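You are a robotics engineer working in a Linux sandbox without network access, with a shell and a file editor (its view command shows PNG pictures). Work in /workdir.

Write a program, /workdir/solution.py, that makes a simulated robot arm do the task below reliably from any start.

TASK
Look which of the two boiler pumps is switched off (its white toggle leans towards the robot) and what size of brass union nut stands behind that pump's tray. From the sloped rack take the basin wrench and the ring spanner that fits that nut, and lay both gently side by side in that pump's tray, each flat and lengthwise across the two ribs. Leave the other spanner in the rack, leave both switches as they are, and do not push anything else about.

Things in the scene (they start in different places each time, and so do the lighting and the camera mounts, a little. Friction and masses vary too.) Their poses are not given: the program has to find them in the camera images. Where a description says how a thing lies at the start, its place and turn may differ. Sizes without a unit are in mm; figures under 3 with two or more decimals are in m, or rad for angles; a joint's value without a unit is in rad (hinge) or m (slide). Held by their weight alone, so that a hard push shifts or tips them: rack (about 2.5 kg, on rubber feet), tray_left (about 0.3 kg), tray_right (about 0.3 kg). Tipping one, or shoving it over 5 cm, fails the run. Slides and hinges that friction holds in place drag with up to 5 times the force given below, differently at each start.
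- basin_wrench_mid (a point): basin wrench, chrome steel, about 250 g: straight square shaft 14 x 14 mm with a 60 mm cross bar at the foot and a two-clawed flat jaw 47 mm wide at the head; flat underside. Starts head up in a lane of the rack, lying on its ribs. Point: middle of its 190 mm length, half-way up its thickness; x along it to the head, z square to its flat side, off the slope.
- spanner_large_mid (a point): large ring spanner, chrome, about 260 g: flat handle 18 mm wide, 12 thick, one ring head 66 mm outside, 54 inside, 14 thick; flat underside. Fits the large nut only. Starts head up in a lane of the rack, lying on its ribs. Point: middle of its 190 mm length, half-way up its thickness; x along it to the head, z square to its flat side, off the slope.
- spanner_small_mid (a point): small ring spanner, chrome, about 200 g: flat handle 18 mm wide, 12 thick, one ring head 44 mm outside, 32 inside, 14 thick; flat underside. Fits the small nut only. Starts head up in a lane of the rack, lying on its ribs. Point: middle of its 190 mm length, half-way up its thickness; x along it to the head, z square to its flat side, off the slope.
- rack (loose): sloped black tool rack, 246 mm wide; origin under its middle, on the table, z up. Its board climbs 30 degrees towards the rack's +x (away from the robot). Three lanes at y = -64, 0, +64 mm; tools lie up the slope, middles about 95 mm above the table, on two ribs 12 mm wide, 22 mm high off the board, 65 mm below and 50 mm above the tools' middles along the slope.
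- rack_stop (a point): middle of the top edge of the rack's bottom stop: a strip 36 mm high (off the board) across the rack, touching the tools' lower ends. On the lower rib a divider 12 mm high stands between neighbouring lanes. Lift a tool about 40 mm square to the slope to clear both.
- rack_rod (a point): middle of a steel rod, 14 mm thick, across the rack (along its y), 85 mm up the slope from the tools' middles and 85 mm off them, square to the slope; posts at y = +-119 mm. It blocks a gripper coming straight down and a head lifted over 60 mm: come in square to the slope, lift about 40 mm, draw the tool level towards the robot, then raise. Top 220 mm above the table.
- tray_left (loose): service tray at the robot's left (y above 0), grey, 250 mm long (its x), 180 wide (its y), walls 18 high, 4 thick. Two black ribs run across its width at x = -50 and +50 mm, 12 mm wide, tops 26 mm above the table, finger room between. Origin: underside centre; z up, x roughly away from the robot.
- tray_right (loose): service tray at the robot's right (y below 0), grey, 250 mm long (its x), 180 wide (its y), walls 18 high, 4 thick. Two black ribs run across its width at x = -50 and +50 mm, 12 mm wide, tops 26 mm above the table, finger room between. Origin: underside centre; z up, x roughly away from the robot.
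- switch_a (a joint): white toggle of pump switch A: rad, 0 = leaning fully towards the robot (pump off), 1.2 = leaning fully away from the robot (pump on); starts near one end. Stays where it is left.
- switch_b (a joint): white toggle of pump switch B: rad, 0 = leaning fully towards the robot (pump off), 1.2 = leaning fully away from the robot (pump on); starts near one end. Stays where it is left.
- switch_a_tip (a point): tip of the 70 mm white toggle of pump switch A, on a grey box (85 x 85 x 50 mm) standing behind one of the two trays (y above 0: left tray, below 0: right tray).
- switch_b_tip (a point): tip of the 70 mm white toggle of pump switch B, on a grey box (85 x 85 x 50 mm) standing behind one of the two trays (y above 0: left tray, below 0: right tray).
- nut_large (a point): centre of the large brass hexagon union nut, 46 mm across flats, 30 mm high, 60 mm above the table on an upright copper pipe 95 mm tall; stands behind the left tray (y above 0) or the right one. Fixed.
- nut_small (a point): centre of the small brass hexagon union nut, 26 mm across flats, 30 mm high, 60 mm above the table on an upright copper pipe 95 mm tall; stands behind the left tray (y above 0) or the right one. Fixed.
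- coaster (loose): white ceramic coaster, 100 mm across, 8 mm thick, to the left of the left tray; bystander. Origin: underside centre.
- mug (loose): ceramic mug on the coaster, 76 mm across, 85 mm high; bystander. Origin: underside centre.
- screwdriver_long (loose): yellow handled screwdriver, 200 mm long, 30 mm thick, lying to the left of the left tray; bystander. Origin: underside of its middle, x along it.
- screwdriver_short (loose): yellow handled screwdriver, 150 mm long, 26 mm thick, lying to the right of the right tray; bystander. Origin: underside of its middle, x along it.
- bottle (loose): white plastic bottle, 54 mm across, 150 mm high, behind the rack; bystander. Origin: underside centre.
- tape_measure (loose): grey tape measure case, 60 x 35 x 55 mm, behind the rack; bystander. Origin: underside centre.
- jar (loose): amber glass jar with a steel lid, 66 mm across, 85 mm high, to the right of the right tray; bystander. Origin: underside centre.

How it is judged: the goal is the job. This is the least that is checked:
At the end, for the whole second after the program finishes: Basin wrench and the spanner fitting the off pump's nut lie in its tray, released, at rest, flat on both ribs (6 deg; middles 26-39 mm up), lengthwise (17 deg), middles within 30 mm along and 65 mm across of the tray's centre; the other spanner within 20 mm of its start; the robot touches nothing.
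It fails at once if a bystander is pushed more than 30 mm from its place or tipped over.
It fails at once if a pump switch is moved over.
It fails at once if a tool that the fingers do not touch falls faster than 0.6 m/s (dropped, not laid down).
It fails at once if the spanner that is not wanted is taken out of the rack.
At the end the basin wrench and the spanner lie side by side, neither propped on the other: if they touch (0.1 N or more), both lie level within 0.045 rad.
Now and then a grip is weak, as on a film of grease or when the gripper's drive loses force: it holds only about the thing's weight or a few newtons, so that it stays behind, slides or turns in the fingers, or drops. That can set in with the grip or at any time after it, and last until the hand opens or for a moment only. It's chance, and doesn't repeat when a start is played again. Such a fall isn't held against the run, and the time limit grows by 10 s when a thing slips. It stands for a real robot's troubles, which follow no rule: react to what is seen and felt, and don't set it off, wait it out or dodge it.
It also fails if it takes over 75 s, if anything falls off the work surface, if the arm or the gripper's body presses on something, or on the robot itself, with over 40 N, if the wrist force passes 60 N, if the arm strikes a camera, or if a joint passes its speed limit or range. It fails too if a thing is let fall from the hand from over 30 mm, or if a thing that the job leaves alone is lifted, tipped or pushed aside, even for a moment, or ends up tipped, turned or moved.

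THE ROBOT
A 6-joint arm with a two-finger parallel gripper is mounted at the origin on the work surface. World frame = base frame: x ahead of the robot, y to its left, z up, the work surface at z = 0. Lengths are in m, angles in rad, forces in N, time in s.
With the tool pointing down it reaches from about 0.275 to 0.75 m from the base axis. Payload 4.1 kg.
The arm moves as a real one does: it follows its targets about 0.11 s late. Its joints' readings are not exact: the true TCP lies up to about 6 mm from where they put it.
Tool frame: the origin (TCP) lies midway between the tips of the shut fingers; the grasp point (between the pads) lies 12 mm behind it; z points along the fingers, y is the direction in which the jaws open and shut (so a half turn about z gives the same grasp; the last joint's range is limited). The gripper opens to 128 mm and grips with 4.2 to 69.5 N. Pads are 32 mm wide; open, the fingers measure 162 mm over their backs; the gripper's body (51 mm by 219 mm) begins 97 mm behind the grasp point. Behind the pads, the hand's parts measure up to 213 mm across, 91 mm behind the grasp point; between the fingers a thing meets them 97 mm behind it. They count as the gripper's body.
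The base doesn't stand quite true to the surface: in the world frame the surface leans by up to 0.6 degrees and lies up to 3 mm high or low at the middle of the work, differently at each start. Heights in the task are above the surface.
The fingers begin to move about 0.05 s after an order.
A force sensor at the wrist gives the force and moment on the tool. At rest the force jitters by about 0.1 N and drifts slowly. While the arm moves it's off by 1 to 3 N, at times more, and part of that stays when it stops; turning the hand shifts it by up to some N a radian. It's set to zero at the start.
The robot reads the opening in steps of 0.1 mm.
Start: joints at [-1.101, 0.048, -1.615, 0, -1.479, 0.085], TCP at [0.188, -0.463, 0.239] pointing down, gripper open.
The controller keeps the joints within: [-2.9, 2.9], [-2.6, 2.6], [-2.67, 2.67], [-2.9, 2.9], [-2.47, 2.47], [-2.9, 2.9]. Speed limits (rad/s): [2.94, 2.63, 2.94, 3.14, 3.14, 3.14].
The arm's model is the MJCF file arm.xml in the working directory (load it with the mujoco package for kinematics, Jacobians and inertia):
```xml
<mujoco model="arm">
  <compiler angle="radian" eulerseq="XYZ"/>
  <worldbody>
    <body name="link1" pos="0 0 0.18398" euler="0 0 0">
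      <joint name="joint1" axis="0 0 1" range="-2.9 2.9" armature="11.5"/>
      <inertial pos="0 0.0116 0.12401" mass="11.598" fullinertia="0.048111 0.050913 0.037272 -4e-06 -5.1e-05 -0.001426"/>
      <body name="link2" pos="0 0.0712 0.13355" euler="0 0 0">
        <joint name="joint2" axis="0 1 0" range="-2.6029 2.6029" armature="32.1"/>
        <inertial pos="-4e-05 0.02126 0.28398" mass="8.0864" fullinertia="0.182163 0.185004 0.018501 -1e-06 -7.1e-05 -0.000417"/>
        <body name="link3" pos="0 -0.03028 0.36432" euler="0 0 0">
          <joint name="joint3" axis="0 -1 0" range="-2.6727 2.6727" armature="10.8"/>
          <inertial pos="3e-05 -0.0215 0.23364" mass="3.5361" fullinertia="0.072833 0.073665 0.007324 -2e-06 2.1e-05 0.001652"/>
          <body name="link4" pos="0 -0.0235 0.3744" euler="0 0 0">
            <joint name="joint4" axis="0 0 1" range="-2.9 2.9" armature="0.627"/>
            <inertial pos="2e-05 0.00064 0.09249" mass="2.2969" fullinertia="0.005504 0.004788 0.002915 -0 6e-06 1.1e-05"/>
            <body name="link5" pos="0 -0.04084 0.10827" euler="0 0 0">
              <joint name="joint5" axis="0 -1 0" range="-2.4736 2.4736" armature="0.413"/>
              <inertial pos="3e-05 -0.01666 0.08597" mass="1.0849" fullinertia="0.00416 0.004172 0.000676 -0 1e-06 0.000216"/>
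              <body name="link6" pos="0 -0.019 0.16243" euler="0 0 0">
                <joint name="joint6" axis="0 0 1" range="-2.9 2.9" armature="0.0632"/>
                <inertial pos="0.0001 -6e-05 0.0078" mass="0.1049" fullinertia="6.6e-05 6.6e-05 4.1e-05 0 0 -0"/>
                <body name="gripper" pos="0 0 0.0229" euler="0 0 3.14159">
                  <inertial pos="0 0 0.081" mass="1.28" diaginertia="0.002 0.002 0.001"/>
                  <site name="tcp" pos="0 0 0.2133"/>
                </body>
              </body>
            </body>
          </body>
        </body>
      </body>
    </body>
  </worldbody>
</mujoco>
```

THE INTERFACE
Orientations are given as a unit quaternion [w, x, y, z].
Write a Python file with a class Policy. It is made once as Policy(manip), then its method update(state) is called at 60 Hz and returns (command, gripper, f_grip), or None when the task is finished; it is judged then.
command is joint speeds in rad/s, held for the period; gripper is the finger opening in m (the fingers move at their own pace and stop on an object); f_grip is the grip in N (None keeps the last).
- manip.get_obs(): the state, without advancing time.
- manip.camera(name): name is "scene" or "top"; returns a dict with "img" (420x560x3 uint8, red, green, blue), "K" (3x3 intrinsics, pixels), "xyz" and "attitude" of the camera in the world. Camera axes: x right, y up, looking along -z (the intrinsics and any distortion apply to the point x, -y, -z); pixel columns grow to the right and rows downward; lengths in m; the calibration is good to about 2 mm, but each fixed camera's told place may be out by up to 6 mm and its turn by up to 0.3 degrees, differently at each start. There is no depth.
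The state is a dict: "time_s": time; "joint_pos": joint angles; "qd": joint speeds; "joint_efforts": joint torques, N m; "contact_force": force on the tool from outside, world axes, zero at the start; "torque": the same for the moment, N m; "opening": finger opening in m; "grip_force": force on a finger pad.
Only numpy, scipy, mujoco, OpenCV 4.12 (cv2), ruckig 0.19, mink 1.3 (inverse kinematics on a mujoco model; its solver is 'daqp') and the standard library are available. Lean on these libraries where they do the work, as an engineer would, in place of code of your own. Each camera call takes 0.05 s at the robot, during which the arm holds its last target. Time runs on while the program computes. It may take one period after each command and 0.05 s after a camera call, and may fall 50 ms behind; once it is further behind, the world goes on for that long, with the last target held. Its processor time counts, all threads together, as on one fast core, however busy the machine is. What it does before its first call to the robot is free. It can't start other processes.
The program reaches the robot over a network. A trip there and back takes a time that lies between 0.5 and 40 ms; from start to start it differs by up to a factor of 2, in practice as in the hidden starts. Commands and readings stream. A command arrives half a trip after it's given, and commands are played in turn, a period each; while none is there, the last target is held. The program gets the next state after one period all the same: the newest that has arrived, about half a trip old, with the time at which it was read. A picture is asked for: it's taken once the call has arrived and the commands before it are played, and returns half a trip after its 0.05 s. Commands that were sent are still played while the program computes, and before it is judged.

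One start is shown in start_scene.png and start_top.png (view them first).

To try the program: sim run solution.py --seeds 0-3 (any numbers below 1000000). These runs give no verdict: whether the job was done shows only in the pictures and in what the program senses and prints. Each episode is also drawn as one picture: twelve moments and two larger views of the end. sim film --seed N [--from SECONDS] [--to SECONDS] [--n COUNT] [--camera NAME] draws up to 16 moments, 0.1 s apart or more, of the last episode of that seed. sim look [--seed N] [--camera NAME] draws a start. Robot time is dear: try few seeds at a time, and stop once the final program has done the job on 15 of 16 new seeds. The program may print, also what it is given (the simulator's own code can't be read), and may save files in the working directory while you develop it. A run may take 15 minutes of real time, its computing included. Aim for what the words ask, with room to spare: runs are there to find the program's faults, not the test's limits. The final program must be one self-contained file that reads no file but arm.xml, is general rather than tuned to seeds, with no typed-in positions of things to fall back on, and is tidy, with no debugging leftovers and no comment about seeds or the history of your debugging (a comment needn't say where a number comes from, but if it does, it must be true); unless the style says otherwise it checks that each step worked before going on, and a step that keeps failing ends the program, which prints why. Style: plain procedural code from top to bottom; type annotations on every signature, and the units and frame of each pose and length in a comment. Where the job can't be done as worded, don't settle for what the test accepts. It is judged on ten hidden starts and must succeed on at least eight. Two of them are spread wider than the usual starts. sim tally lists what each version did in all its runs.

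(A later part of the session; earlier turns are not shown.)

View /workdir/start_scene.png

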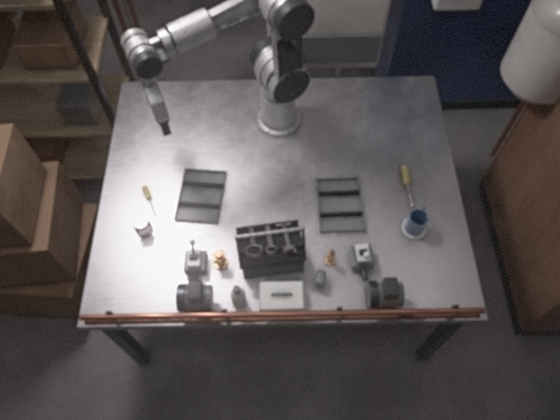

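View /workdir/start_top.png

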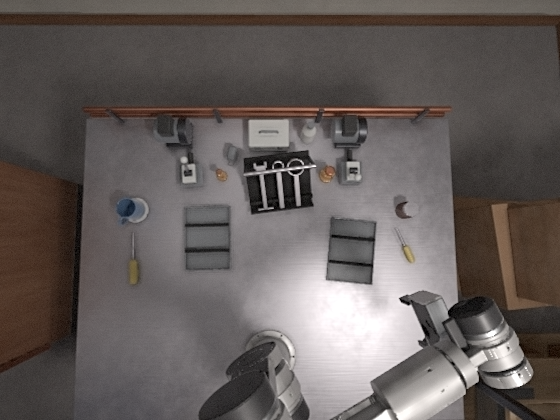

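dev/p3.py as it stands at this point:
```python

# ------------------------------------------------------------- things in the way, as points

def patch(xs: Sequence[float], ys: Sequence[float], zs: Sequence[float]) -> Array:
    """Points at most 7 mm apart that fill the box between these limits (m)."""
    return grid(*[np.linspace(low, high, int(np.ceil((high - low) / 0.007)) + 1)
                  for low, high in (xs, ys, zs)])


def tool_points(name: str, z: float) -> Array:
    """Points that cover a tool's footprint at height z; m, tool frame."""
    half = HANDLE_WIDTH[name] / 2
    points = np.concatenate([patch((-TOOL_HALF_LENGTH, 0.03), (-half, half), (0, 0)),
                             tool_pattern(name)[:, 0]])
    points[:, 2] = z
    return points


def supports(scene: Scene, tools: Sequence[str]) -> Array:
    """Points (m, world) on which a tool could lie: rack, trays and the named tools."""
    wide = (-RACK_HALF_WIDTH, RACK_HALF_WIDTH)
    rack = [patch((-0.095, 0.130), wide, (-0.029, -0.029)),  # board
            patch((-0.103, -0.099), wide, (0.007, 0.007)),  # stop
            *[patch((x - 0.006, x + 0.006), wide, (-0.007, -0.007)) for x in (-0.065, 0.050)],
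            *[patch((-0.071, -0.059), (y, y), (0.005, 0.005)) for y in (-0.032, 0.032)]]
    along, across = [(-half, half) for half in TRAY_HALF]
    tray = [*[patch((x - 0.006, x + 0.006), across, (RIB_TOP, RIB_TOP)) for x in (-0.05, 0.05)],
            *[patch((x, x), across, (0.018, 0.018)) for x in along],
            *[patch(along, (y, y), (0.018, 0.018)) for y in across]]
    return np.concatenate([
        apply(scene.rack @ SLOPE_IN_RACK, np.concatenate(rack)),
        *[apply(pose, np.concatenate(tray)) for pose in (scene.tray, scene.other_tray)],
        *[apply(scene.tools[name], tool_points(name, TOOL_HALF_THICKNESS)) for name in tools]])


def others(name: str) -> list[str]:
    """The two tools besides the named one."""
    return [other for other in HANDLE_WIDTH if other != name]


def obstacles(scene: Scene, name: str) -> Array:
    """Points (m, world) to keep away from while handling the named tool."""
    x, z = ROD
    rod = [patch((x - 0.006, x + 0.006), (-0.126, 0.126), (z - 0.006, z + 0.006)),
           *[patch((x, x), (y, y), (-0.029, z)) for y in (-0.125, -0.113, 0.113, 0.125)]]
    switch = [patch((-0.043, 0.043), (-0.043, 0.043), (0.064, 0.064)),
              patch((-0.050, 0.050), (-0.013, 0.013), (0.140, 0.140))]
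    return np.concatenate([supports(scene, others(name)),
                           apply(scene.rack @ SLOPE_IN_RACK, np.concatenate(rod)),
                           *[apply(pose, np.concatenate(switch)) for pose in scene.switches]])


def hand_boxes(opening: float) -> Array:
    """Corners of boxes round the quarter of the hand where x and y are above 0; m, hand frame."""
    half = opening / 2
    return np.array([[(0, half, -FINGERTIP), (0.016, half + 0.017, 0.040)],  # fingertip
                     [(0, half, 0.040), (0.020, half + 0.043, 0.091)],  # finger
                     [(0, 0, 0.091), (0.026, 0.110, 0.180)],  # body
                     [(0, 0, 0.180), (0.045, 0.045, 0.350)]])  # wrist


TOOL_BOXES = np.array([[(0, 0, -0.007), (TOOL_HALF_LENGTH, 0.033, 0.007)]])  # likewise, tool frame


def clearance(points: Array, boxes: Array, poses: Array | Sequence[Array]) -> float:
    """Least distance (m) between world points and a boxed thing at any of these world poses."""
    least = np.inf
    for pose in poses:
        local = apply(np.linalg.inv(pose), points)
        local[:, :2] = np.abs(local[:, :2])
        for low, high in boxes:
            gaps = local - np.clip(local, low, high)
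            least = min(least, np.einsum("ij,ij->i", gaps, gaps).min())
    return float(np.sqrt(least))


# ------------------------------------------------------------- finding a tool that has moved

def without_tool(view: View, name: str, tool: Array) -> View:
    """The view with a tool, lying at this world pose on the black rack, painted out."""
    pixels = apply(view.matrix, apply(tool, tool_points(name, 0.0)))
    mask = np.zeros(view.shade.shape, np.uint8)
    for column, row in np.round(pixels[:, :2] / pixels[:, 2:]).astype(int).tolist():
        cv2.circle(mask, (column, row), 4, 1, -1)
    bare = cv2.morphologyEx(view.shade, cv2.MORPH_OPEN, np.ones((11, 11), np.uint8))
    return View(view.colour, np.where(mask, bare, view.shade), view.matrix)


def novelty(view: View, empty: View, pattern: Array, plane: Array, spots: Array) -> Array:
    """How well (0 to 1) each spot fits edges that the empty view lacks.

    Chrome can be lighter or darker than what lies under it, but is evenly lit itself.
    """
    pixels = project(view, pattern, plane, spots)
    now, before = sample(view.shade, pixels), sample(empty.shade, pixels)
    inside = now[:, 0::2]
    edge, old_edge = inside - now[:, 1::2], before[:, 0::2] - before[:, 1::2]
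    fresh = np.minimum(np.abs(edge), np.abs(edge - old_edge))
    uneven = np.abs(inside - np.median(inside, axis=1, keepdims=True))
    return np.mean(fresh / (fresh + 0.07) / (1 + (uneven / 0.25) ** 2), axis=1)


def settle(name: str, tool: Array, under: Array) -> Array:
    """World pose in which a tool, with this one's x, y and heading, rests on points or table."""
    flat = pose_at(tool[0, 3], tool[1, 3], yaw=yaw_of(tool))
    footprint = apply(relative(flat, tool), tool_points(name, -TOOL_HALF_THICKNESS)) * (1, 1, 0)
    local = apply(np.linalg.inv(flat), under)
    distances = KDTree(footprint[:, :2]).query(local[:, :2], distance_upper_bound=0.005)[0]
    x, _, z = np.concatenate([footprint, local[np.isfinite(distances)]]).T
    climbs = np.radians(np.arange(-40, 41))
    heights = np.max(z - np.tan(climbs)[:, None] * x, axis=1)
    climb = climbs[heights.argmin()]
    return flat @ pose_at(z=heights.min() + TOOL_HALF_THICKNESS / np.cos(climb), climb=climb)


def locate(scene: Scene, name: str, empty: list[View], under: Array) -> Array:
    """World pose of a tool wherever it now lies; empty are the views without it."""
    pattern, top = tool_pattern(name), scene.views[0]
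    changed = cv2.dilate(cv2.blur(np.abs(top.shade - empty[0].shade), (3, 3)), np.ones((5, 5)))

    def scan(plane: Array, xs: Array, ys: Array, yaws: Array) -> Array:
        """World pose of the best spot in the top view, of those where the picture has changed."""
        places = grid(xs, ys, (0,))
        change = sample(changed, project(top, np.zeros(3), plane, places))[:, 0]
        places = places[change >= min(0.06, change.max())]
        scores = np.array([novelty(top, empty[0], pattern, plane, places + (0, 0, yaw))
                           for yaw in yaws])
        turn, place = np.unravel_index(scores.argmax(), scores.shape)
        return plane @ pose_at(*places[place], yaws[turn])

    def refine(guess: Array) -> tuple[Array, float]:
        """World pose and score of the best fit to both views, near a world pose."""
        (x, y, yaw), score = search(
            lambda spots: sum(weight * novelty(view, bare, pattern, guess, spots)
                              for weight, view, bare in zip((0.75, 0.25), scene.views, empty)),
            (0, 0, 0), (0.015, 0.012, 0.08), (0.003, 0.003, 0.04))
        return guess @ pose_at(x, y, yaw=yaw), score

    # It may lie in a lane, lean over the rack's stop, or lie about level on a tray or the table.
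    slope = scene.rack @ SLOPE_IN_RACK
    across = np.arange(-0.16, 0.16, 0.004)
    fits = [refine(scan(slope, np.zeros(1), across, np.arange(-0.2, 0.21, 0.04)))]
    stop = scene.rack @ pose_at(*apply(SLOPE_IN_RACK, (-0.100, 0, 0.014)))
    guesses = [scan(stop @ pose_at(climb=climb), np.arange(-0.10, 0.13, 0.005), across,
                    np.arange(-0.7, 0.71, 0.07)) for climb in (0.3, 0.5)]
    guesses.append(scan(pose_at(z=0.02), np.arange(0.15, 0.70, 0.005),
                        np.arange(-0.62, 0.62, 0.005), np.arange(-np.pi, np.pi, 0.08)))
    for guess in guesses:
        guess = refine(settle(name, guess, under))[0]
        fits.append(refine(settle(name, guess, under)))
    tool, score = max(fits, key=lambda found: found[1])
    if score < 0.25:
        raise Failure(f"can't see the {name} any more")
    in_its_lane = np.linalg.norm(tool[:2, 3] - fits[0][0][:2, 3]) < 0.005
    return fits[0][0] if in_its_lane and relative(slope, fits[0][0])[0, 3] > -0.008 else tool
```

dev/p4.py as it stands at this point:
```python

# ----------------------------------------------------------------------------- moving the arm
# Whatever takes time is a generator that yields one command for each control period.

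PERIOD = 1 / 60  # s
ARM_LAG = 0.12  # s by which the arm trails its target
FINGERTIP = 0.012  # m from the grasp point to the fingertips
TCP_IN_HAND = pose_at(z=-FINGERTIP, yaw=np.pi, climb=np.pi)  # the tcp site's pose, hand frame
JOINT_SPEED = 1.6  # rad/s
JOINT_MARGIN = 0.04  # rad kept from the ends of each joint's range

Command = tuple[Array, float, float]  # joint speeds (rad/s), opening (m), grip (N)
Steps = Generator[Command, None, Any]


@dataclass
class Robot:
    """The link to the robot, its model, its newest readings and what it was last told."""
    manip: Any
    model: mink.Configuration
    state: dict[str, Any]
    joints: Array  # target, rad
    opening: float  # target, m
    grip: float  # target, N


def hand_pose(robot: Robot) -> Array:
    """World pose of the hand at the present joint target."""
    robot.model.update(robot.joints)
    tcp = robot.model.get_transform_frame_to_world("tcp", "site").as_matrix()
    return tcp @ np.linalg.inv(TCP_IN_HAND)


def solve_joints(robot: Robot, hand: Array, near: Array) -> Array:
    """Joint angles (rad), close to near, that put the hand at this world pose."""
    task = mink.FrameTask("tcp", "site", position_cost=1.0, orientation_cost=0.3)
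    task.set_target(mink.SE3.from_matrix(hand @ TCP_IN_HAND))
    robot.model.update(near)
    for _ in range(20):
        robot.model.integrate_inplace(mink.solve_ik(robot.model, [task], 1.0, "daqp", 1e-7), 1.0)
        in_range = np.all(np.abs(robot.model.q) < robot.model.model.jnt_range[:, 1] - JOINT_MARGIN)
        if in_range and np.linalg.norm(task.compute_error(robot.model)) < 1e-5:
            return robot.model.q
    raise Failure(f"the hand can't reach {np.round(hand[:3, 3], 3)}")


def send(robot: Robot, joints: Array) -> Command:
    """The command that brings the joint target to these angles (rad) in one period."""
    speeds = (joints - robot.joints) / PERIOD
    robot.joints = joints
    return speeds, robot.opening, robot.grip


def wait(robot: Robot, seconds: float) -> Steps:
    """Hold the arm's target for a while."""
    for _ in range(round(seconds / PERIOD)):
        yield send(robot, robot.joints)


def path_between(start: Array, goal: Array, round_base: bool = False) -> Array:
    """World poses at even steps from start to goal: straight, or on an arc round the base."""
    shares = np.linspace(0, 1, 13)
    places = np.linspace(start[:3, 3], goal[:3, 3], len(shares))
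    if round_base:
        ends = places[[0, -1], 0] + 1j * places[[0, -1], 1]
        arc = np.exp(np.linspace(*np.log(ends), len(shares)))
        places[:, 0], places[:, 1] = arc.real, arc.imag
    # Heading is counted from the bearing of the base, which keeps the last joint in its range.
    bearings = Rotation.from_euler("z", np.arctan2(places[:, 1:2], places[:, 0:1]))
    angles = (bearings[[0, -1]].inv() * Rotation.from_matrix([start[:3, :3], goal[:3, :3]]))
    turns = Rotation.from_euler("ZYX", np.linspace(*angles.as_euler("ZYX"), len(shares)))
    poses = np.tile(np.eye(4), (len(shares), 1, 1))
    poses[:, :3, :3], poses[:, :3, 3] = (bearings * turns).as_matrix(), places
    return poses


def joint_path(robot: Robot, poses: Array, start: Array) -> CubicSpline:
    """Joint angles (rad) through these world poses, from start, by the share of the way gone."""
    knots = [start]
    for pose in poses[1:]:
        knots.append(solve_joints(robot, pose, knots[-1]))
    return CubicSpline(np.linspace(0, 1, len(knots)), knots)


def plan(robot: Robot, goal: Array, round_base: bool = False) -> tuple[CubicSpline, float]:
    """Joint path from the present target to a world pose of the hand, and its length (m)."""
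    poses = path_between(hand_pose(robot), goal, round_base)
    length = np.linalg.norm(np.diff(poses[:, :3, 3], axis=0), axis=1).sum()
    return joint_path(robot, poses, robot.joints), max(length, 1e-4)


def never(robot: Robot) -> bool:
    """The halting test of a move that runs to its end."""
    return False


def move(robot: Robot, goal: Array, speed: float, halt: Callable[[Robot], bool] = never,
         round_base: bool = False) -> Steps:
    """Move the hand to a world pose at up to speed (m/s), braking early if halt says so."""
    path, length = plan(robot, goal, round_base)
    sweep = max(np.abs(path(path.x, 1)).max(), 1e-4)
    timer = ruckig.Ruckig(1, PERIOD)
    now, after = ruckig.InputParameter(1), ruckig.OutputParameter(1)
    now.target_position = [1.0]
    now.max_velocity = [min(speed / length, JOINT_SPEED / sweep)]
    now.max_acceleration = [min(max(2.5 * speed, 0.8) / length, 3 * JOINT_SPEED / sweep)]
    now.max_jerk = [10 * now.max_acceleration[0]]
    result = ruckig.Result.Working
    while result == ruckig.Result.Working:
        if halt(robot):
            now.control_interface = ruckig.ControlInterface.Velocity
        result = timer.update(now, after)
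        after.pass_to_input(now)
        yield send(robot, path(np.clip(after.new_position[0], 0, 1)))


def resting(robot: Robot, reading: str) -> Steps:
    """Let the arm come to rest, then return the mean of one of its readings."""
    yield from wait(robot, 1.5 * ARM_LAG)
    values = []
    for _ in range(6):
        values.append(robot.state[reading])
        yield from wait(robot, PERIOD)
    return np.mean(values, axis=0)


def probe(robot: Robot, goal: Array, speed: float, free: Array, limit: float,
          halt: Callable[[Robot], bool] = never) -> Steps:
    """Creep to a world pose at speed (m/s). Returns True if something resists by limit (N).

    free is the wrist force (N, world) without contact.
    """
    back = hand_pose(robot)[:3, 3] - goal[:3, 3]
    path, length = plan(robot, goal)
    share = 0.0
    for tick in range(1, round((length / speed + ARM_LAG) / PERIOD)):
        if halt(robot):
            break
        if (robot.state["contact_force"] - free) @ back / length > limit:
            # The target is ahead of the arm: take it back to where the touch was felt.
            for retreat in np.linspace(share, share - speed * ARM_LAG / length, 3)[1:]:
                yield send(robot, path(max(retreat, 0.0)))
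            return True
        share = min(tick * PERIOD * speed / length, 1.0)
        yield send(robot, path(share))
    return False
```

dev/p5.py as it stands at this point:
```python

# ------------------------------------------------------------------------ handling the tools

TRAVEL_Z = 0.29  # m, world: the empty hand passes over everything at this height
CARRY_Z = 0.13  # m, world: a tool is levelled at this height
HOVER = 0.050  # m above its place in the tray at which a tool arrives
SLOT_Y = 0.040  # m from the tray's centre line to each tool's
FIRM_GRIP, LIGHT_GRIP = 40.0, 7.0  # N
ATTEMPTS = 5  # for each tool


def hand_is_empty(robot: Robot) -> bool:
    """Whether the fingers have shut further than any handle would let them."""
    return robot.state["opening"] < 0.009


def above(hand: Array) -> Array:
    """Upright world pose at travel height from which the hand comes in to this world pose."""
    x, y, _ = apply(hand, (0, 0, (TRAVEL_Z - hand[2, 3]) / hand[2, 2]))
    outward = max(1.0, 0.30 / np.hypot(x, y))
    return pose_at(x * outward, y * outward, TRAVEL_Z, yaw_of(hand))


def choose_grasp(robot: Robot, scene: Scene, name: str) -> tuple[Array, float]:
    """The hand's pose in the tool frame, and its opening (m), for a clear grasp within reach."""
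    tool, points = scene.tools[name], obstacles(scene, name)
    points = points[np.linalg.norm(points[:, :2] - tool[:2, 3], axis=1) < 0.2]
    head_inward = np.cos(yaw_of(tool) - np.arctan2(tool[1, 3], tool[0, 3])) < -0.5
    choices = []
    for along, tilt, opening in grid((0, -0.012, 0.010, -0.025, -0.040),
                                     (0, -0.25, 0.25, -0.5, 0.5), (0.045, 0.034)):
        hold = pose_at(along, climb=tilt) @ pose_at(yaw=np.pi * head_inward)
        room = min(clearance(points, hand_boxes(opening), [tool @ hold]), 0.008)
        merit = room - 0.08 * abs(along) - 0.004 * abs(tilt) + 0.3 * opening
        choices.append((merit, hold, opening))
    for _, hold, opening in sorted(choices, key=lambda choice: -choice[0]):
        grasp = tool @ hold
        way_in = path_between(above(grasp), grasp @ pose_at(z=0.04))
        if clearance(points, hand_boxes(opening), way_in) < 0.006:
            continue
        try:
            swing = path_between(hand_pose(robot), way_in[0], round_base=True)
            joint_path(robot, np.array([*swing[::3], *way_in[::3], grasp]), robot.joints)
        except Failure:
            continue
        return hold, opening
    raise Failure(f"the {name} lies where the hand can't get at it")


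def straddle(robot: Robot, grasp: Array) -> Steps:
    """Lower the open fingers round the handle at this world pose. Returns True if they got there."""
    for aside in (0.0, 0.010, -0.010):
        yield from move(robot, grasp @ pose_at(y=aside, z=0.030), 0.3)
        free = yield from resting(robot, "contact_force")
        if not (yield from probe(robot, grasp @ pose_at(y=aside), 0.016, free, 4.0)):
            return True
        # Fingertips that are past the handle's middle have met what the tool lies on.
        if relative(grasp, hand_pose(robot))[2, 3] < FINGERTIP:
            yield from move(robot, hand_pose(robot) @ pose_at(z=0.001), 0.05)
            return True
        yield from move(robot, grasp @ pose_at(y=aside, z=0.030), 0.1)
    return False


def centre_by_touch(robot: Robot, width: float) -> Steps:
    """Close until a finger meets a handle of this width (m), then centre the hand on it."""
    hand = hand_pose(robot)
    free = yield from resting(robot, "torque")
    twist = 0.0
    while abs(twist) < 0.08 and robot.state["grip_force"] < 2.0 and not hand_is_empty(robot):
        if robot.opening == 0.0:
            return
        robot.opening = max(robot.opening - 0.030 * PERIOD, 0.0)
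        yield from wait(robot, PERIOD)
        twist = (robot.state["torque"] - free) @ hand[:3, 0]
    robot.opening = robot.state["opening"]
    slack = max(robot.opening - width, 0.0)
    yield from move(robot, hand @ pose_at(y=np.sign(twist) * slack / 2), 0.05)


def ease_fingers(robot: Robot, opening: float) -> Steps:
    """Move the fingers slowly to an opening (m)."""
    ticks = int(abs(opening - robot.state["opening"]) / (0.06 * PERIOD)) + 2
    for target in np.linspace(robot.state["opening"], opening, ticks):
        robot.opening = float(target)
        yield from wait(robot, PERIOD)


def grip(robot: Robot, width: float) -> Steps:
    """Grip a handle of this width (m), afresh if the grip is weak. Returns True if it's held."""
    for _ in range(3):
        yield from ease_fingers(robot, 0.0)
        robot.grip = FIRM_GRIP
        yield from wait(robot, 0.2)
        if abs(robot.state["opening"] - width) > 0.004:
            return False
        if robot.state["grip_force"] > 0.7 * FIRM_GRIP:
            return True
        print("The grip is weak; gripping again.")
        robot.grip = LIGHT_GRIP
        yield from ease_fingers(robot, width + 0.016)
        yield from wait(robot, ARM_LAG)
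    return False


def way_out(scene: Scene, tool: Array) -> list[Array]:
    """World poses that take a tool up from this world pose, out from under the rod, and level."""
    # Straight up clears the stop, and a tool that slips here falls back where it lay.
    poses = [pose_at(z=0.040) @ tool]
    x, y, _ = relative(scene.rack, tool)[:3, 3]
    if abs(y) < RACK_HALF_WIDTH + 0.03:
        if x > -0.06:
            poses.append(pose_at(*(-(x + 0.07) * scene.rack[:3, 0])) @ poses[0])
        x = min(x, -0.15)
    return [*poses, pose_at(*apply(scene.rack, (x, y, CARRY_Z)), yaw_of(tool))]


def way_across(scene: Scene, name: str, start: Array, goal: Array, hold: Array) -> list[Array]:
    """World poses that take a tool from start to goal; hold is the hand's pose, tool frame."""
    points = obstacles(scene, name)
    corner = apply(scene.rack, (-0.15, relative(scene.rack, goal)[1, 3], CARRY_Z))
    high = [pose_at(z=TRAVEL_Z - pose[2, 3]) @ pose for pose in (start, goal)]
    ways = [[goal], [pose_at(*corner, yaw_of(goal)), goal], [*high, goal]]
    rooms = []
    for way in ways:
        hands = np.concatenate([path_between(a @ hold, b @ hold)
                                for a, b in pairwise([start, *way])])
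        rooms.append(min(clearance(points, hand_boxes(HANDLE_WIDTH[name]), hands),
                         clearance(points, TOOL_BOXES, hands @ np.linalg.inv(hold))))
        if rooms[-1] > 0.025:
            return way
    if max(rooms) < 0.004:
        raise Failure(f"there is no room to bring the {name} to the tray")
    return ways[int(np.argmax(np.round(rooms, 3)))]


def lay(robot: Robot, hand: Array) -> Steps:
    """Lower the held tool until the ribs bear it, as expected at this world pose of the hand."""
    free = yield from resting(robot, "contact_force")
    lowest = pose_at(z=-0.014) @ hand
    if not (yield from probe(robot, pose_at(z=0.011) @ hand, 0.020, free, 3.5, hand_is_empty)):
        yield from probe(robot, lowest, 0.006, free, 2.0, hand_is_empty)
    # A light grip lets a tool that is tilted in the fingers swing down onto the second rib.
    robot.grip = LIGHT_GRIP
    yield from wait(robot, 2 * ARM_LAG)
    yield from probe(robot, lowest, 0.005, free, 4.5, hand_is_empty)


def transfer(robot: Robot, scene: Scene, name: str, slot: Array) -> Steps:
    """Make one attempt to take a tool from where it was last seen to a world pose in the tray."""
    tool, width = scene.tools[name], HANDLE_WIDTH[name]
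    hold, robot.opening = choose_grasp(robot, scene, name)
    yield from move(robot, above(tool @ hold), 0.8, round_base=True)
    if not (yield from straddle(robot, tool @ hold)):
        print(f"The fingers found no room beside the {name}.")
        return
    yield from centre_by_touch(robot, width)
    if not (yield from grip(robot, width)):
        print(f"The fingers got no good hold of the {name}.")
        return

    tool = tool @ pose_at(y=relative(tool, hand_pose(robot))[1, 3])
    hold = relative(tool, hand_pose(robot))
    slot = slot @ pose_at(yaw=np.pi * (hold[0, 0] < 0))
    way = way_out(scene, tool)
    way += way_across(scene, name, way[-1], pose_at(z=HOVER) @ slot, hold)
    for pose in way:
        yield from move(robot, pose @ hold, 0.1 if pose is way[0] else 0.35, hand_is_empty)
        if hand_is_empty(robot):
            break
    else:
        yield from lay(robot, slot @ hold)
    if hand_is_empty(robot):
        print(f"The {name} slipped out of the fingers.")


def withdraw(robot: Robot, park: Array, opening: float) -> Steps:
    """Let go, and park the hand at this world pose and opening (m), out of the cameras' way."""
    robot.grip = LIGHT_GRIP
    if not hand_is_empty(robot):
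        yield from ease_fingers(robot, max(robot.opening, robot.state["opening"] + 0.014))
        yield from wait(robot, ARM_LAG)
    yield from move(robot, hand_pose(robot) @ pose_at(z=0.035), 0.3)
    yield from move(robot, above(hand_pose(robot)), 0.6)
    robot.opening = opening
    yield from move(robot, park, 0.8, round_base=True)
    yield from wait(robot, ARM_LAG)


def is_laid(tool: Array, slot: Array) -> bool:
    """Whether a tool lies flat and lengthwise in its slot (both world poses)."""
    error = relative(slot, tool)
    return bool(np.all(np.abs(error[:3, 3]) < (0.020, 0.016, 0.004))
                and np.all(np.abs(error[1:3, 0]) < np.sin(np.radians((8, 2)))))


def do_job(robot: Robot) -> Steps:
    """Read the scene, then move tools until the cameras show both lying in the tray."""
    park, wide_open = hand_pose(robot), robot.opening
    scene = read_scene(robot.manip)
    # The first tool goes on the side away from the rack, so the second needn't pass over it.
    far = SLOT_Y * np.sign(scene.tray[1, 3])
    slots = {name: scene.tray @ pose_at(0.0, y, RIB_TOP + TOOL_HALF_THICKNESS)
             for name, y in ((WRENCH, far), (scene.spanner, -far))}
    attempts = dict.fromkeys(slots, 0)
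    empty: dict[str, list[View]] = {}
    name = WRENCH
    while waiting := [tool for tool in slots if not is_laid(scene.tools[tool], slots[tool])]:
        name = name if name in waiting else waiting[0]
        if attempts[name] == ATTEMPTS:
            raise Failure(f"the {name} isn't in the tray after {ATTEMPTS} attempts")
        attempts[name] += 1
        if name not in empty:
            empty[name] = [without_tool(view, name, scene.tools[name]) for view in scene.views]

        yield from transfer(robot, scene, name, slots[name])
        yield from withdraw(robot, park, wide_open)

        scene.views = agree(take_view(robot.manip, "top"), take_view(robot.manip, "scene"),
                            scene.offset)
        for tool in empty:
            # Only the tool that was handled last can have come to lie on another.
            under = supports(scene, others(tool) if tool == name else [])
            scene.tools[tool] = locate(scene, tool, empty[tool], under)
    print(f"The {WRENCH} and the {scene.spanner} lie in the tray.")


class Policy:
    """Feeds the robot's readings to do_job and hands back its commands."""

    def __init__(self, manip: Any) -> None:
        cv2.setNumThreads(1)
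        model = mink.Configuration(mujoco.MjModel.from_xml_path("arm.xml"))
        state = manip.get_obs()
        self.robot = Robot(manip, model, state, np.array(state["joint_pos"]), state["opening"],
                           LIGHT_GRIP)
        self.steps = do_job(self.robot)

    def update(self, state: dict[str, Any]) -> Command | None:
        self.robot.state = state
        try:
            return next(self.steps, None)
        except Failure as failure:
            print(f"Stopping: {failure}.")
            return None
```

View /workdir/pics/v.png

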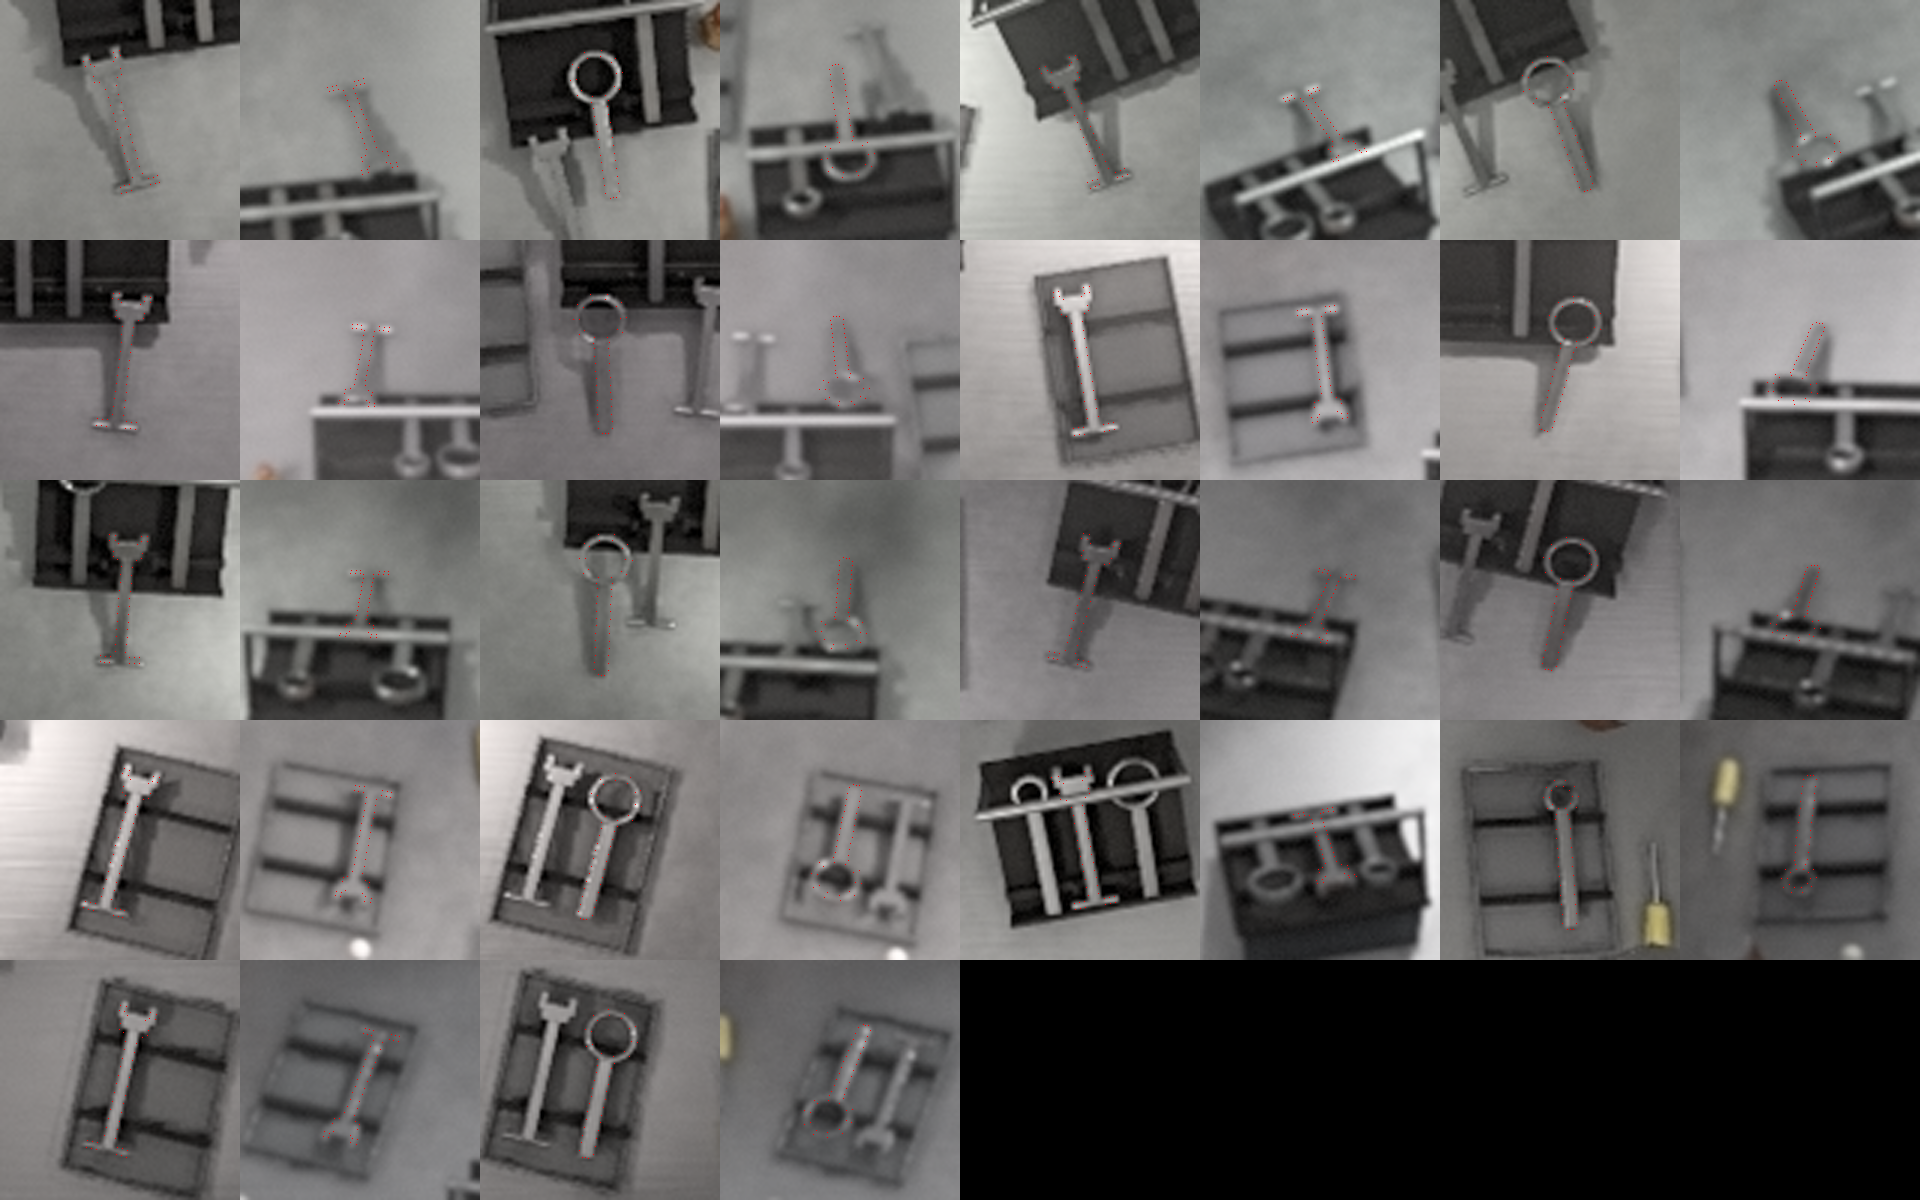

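```bash
cd /workdir/dev; python - <<'E'
def rep(f,*p):
    s=open(f).read()
    for a,b in zip(p[::2],p[1::2]):
        assert a in s,a
        s=s.replace(a,b)
    open(f,'w').write(s)
rep('p3.py','score < 0.25','score < 0.36')
rep('p4.py',"    grip: float  # target, N\n","    grip: float  # target, N\n    error: Array  # from the model's hand to where the cameras would see it; m, world\n",
"    return tcp @ np.linalg","    return pose_at(*robot.error) @ tcp @ np.linalg","from_matrix(hand @ TCP_IN_HAND)","from_matrix(pose_at(*-robot.error) @ hand @ TCP_IN_HAND)")
rep('p5.py',"    tool = tool @ pose_at(y=relative(tool, hand_pose(robot))[1, 3])\n","","    yield from centre_by_touch(robot, width)\n","""    yield from centre_by_touch(robot, width)
    # The hand is now truly over the handle, which shows how far arm and cameras disagree.
    robot.error -= relative(tool, hand_pose(robot))[1, 3] * tool[:3, 1]
""","                           LIGHT_GRIP)","                           LIGHT_GRIP, np.zeros(3))")
E
cat >> log.py <<'E'
def _d(T): return np.round([*T[:3,3]*1e3,np.degrees(yaw_of(T)),np.degrees(np.arcsin(T[2,0]))]).astype(int)
_lo=locate; _lay=lay; _cg=choose_grasp; _wa=way_across
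def locate(S,n,e,u):
    T=_lo(S,n,e,u); print('  seen',n,'tray',_d(relative(S.tray,T)),'rack',_d(relative(S.rack,T))); return T
def lay(r,h):
    yield from _lay(r,h); print('  t=%.1f laid dz %.1f err'%(r.state['time_s'],(hand_pose(r)[2,3]-h[2,3])*1e3),np.round(r.error*1e3,1))
def choose_grasp(r,S,n):
    h,o=_cg(r,S,n)
    if _d(h).any() or o<.04: print('  hold',_d(h),o)
    return h,o
def way_across(*a):
    w=_wa(*a)
    if len(w)>1: print('  way',len(w))
    return w
E
cat > mk.sh <<'E'
cd /workdir/dev; cat p1.py p2.py p3.py p4.py p5.py > ../solution.py; cp ../solution.py lib.py; cat lib.py log.py > run.py
E
sh mk.sh; cd ..; sim run dev/run.py --seeds 3-6
```

```text
seed 3: ran (44.48 s, 2.57 s of it while the program computed)
  peaks (forces smoothed over 0.04 s; joint_speed as a share of its limit): {'wrist_N': 12.0, 'joint_speed': 0.56}
  printed:
    The left pump is off; its nut takes the large spanner.
      t=18.0 laid dz -11.5 err [ 0.2  0.3 -0. ]
      seen basin wrench tray [ 1 37 33  0  0] rack [-332  319   33   19    0]
      t=37.8 laid dz -2.7 err [-0.  -0.1  0. ]
      seen basin wrench tray [ 1 37 33  0  0] rack [-332  319   33   19    0]
      seen large spanner tray [  0 -43  33   0   0] rack [-305  243   33   20    0]
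    The basin wrench and the large spanner lie in the tray.
    LOG 5c8050
seed 4: ran (40.68 s, 2.38 s of it while the program computed)
  peaks (forces smoothed over 0.04 s; joint_speed as a share of its limit): {'wrist_N': 9.14, 'joint_speed': 0.56}
  printed:
    The left pump is off; its nut takes the small spanner.
      way 2
      t=15.4 laid dz 6.1 err [-0.4  4.6 -0. ]
      seen basin wrench tray [ 2 35 33 -1  0] rack [-81 393  33 -15   0]
      t=34.1 laid dz 4.7 err [-0.3  3.4 -0. ]
      seen basin wrench tray [ 2 34 33  0  0] rack [-81 392  33 -14   0]
      seen small spanner tray [  5 -45  33   0   0] rack [-97 314  33 -14   0]
    The basin wrench and the small spanner lie in the tray.
    LOG 6c64eb
seed 5: ran (39.88 s, 2.5 s of it while the program computed)
  peaks (forces smoothed over 0.04 s; joint_speed as a share of its limit): {'wrist_N': 10.12, 'joint_speed': 0.56}
  printed:
    The right pump is off; its nut takes the small spanner.
      t=15.4 laid dz -1.7 err [0.  0.1 0. ]
      seen basin wrench tray [ -1 -39  33   0   0] rack [-150 -291   33   -5    0]
      t=33.9 laid dz -1.0 err [ 0.  0. -0.]
      seen basin wrench tray [ -1 -39  33   0   0] rack [-150 -291   33   -5    0]
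      seen small spanner tray [ 0 41 33  0  0] rack [-140 -212   33   -6    0]
    The basin wrench and the small spanner lie in the tray.
    LOG 1067fe
seed 6: ran (41.04 s, 1.81 s of it while the program computed)
  peaks (forces smoothed over 0.04 s; joint_speed as a share of its limit): {'wrist_N': 7.33, 'joint_speed': 0.56}
  printed:
    The left pump is off; its nut takes the small spanner.
      t=15.4 laid dz 2.7 err [-0.4  1.5  0. ]
      seen basin wrench tray [-1 37 33  1  0] rack [ 71 502  33 -18   0]
      t=34.6 laid dz 2.2 err [-0.3  1.4  0. ]
      seen basin wrench tray [ 0 36 33  1  0] rack [ 71 502  33 -18   0]
      seen small spanner tray [  1 -44  33   0   0] rack [ 46 425  33 -19   0]
    The basin wrench and the small spanner lie in the tray.
    LOG e64aec
seed 3 drawn, picture: /workdir/pics/film_39_3.png
seed 4 drawn, picture: /workdir/pics/film_39_4.png
seed 5 drawn, picture: /workdir/pics/film_39_5.png
seed 6 drawn, picture: /workdir/pics/film_39_6.png
4 run
```

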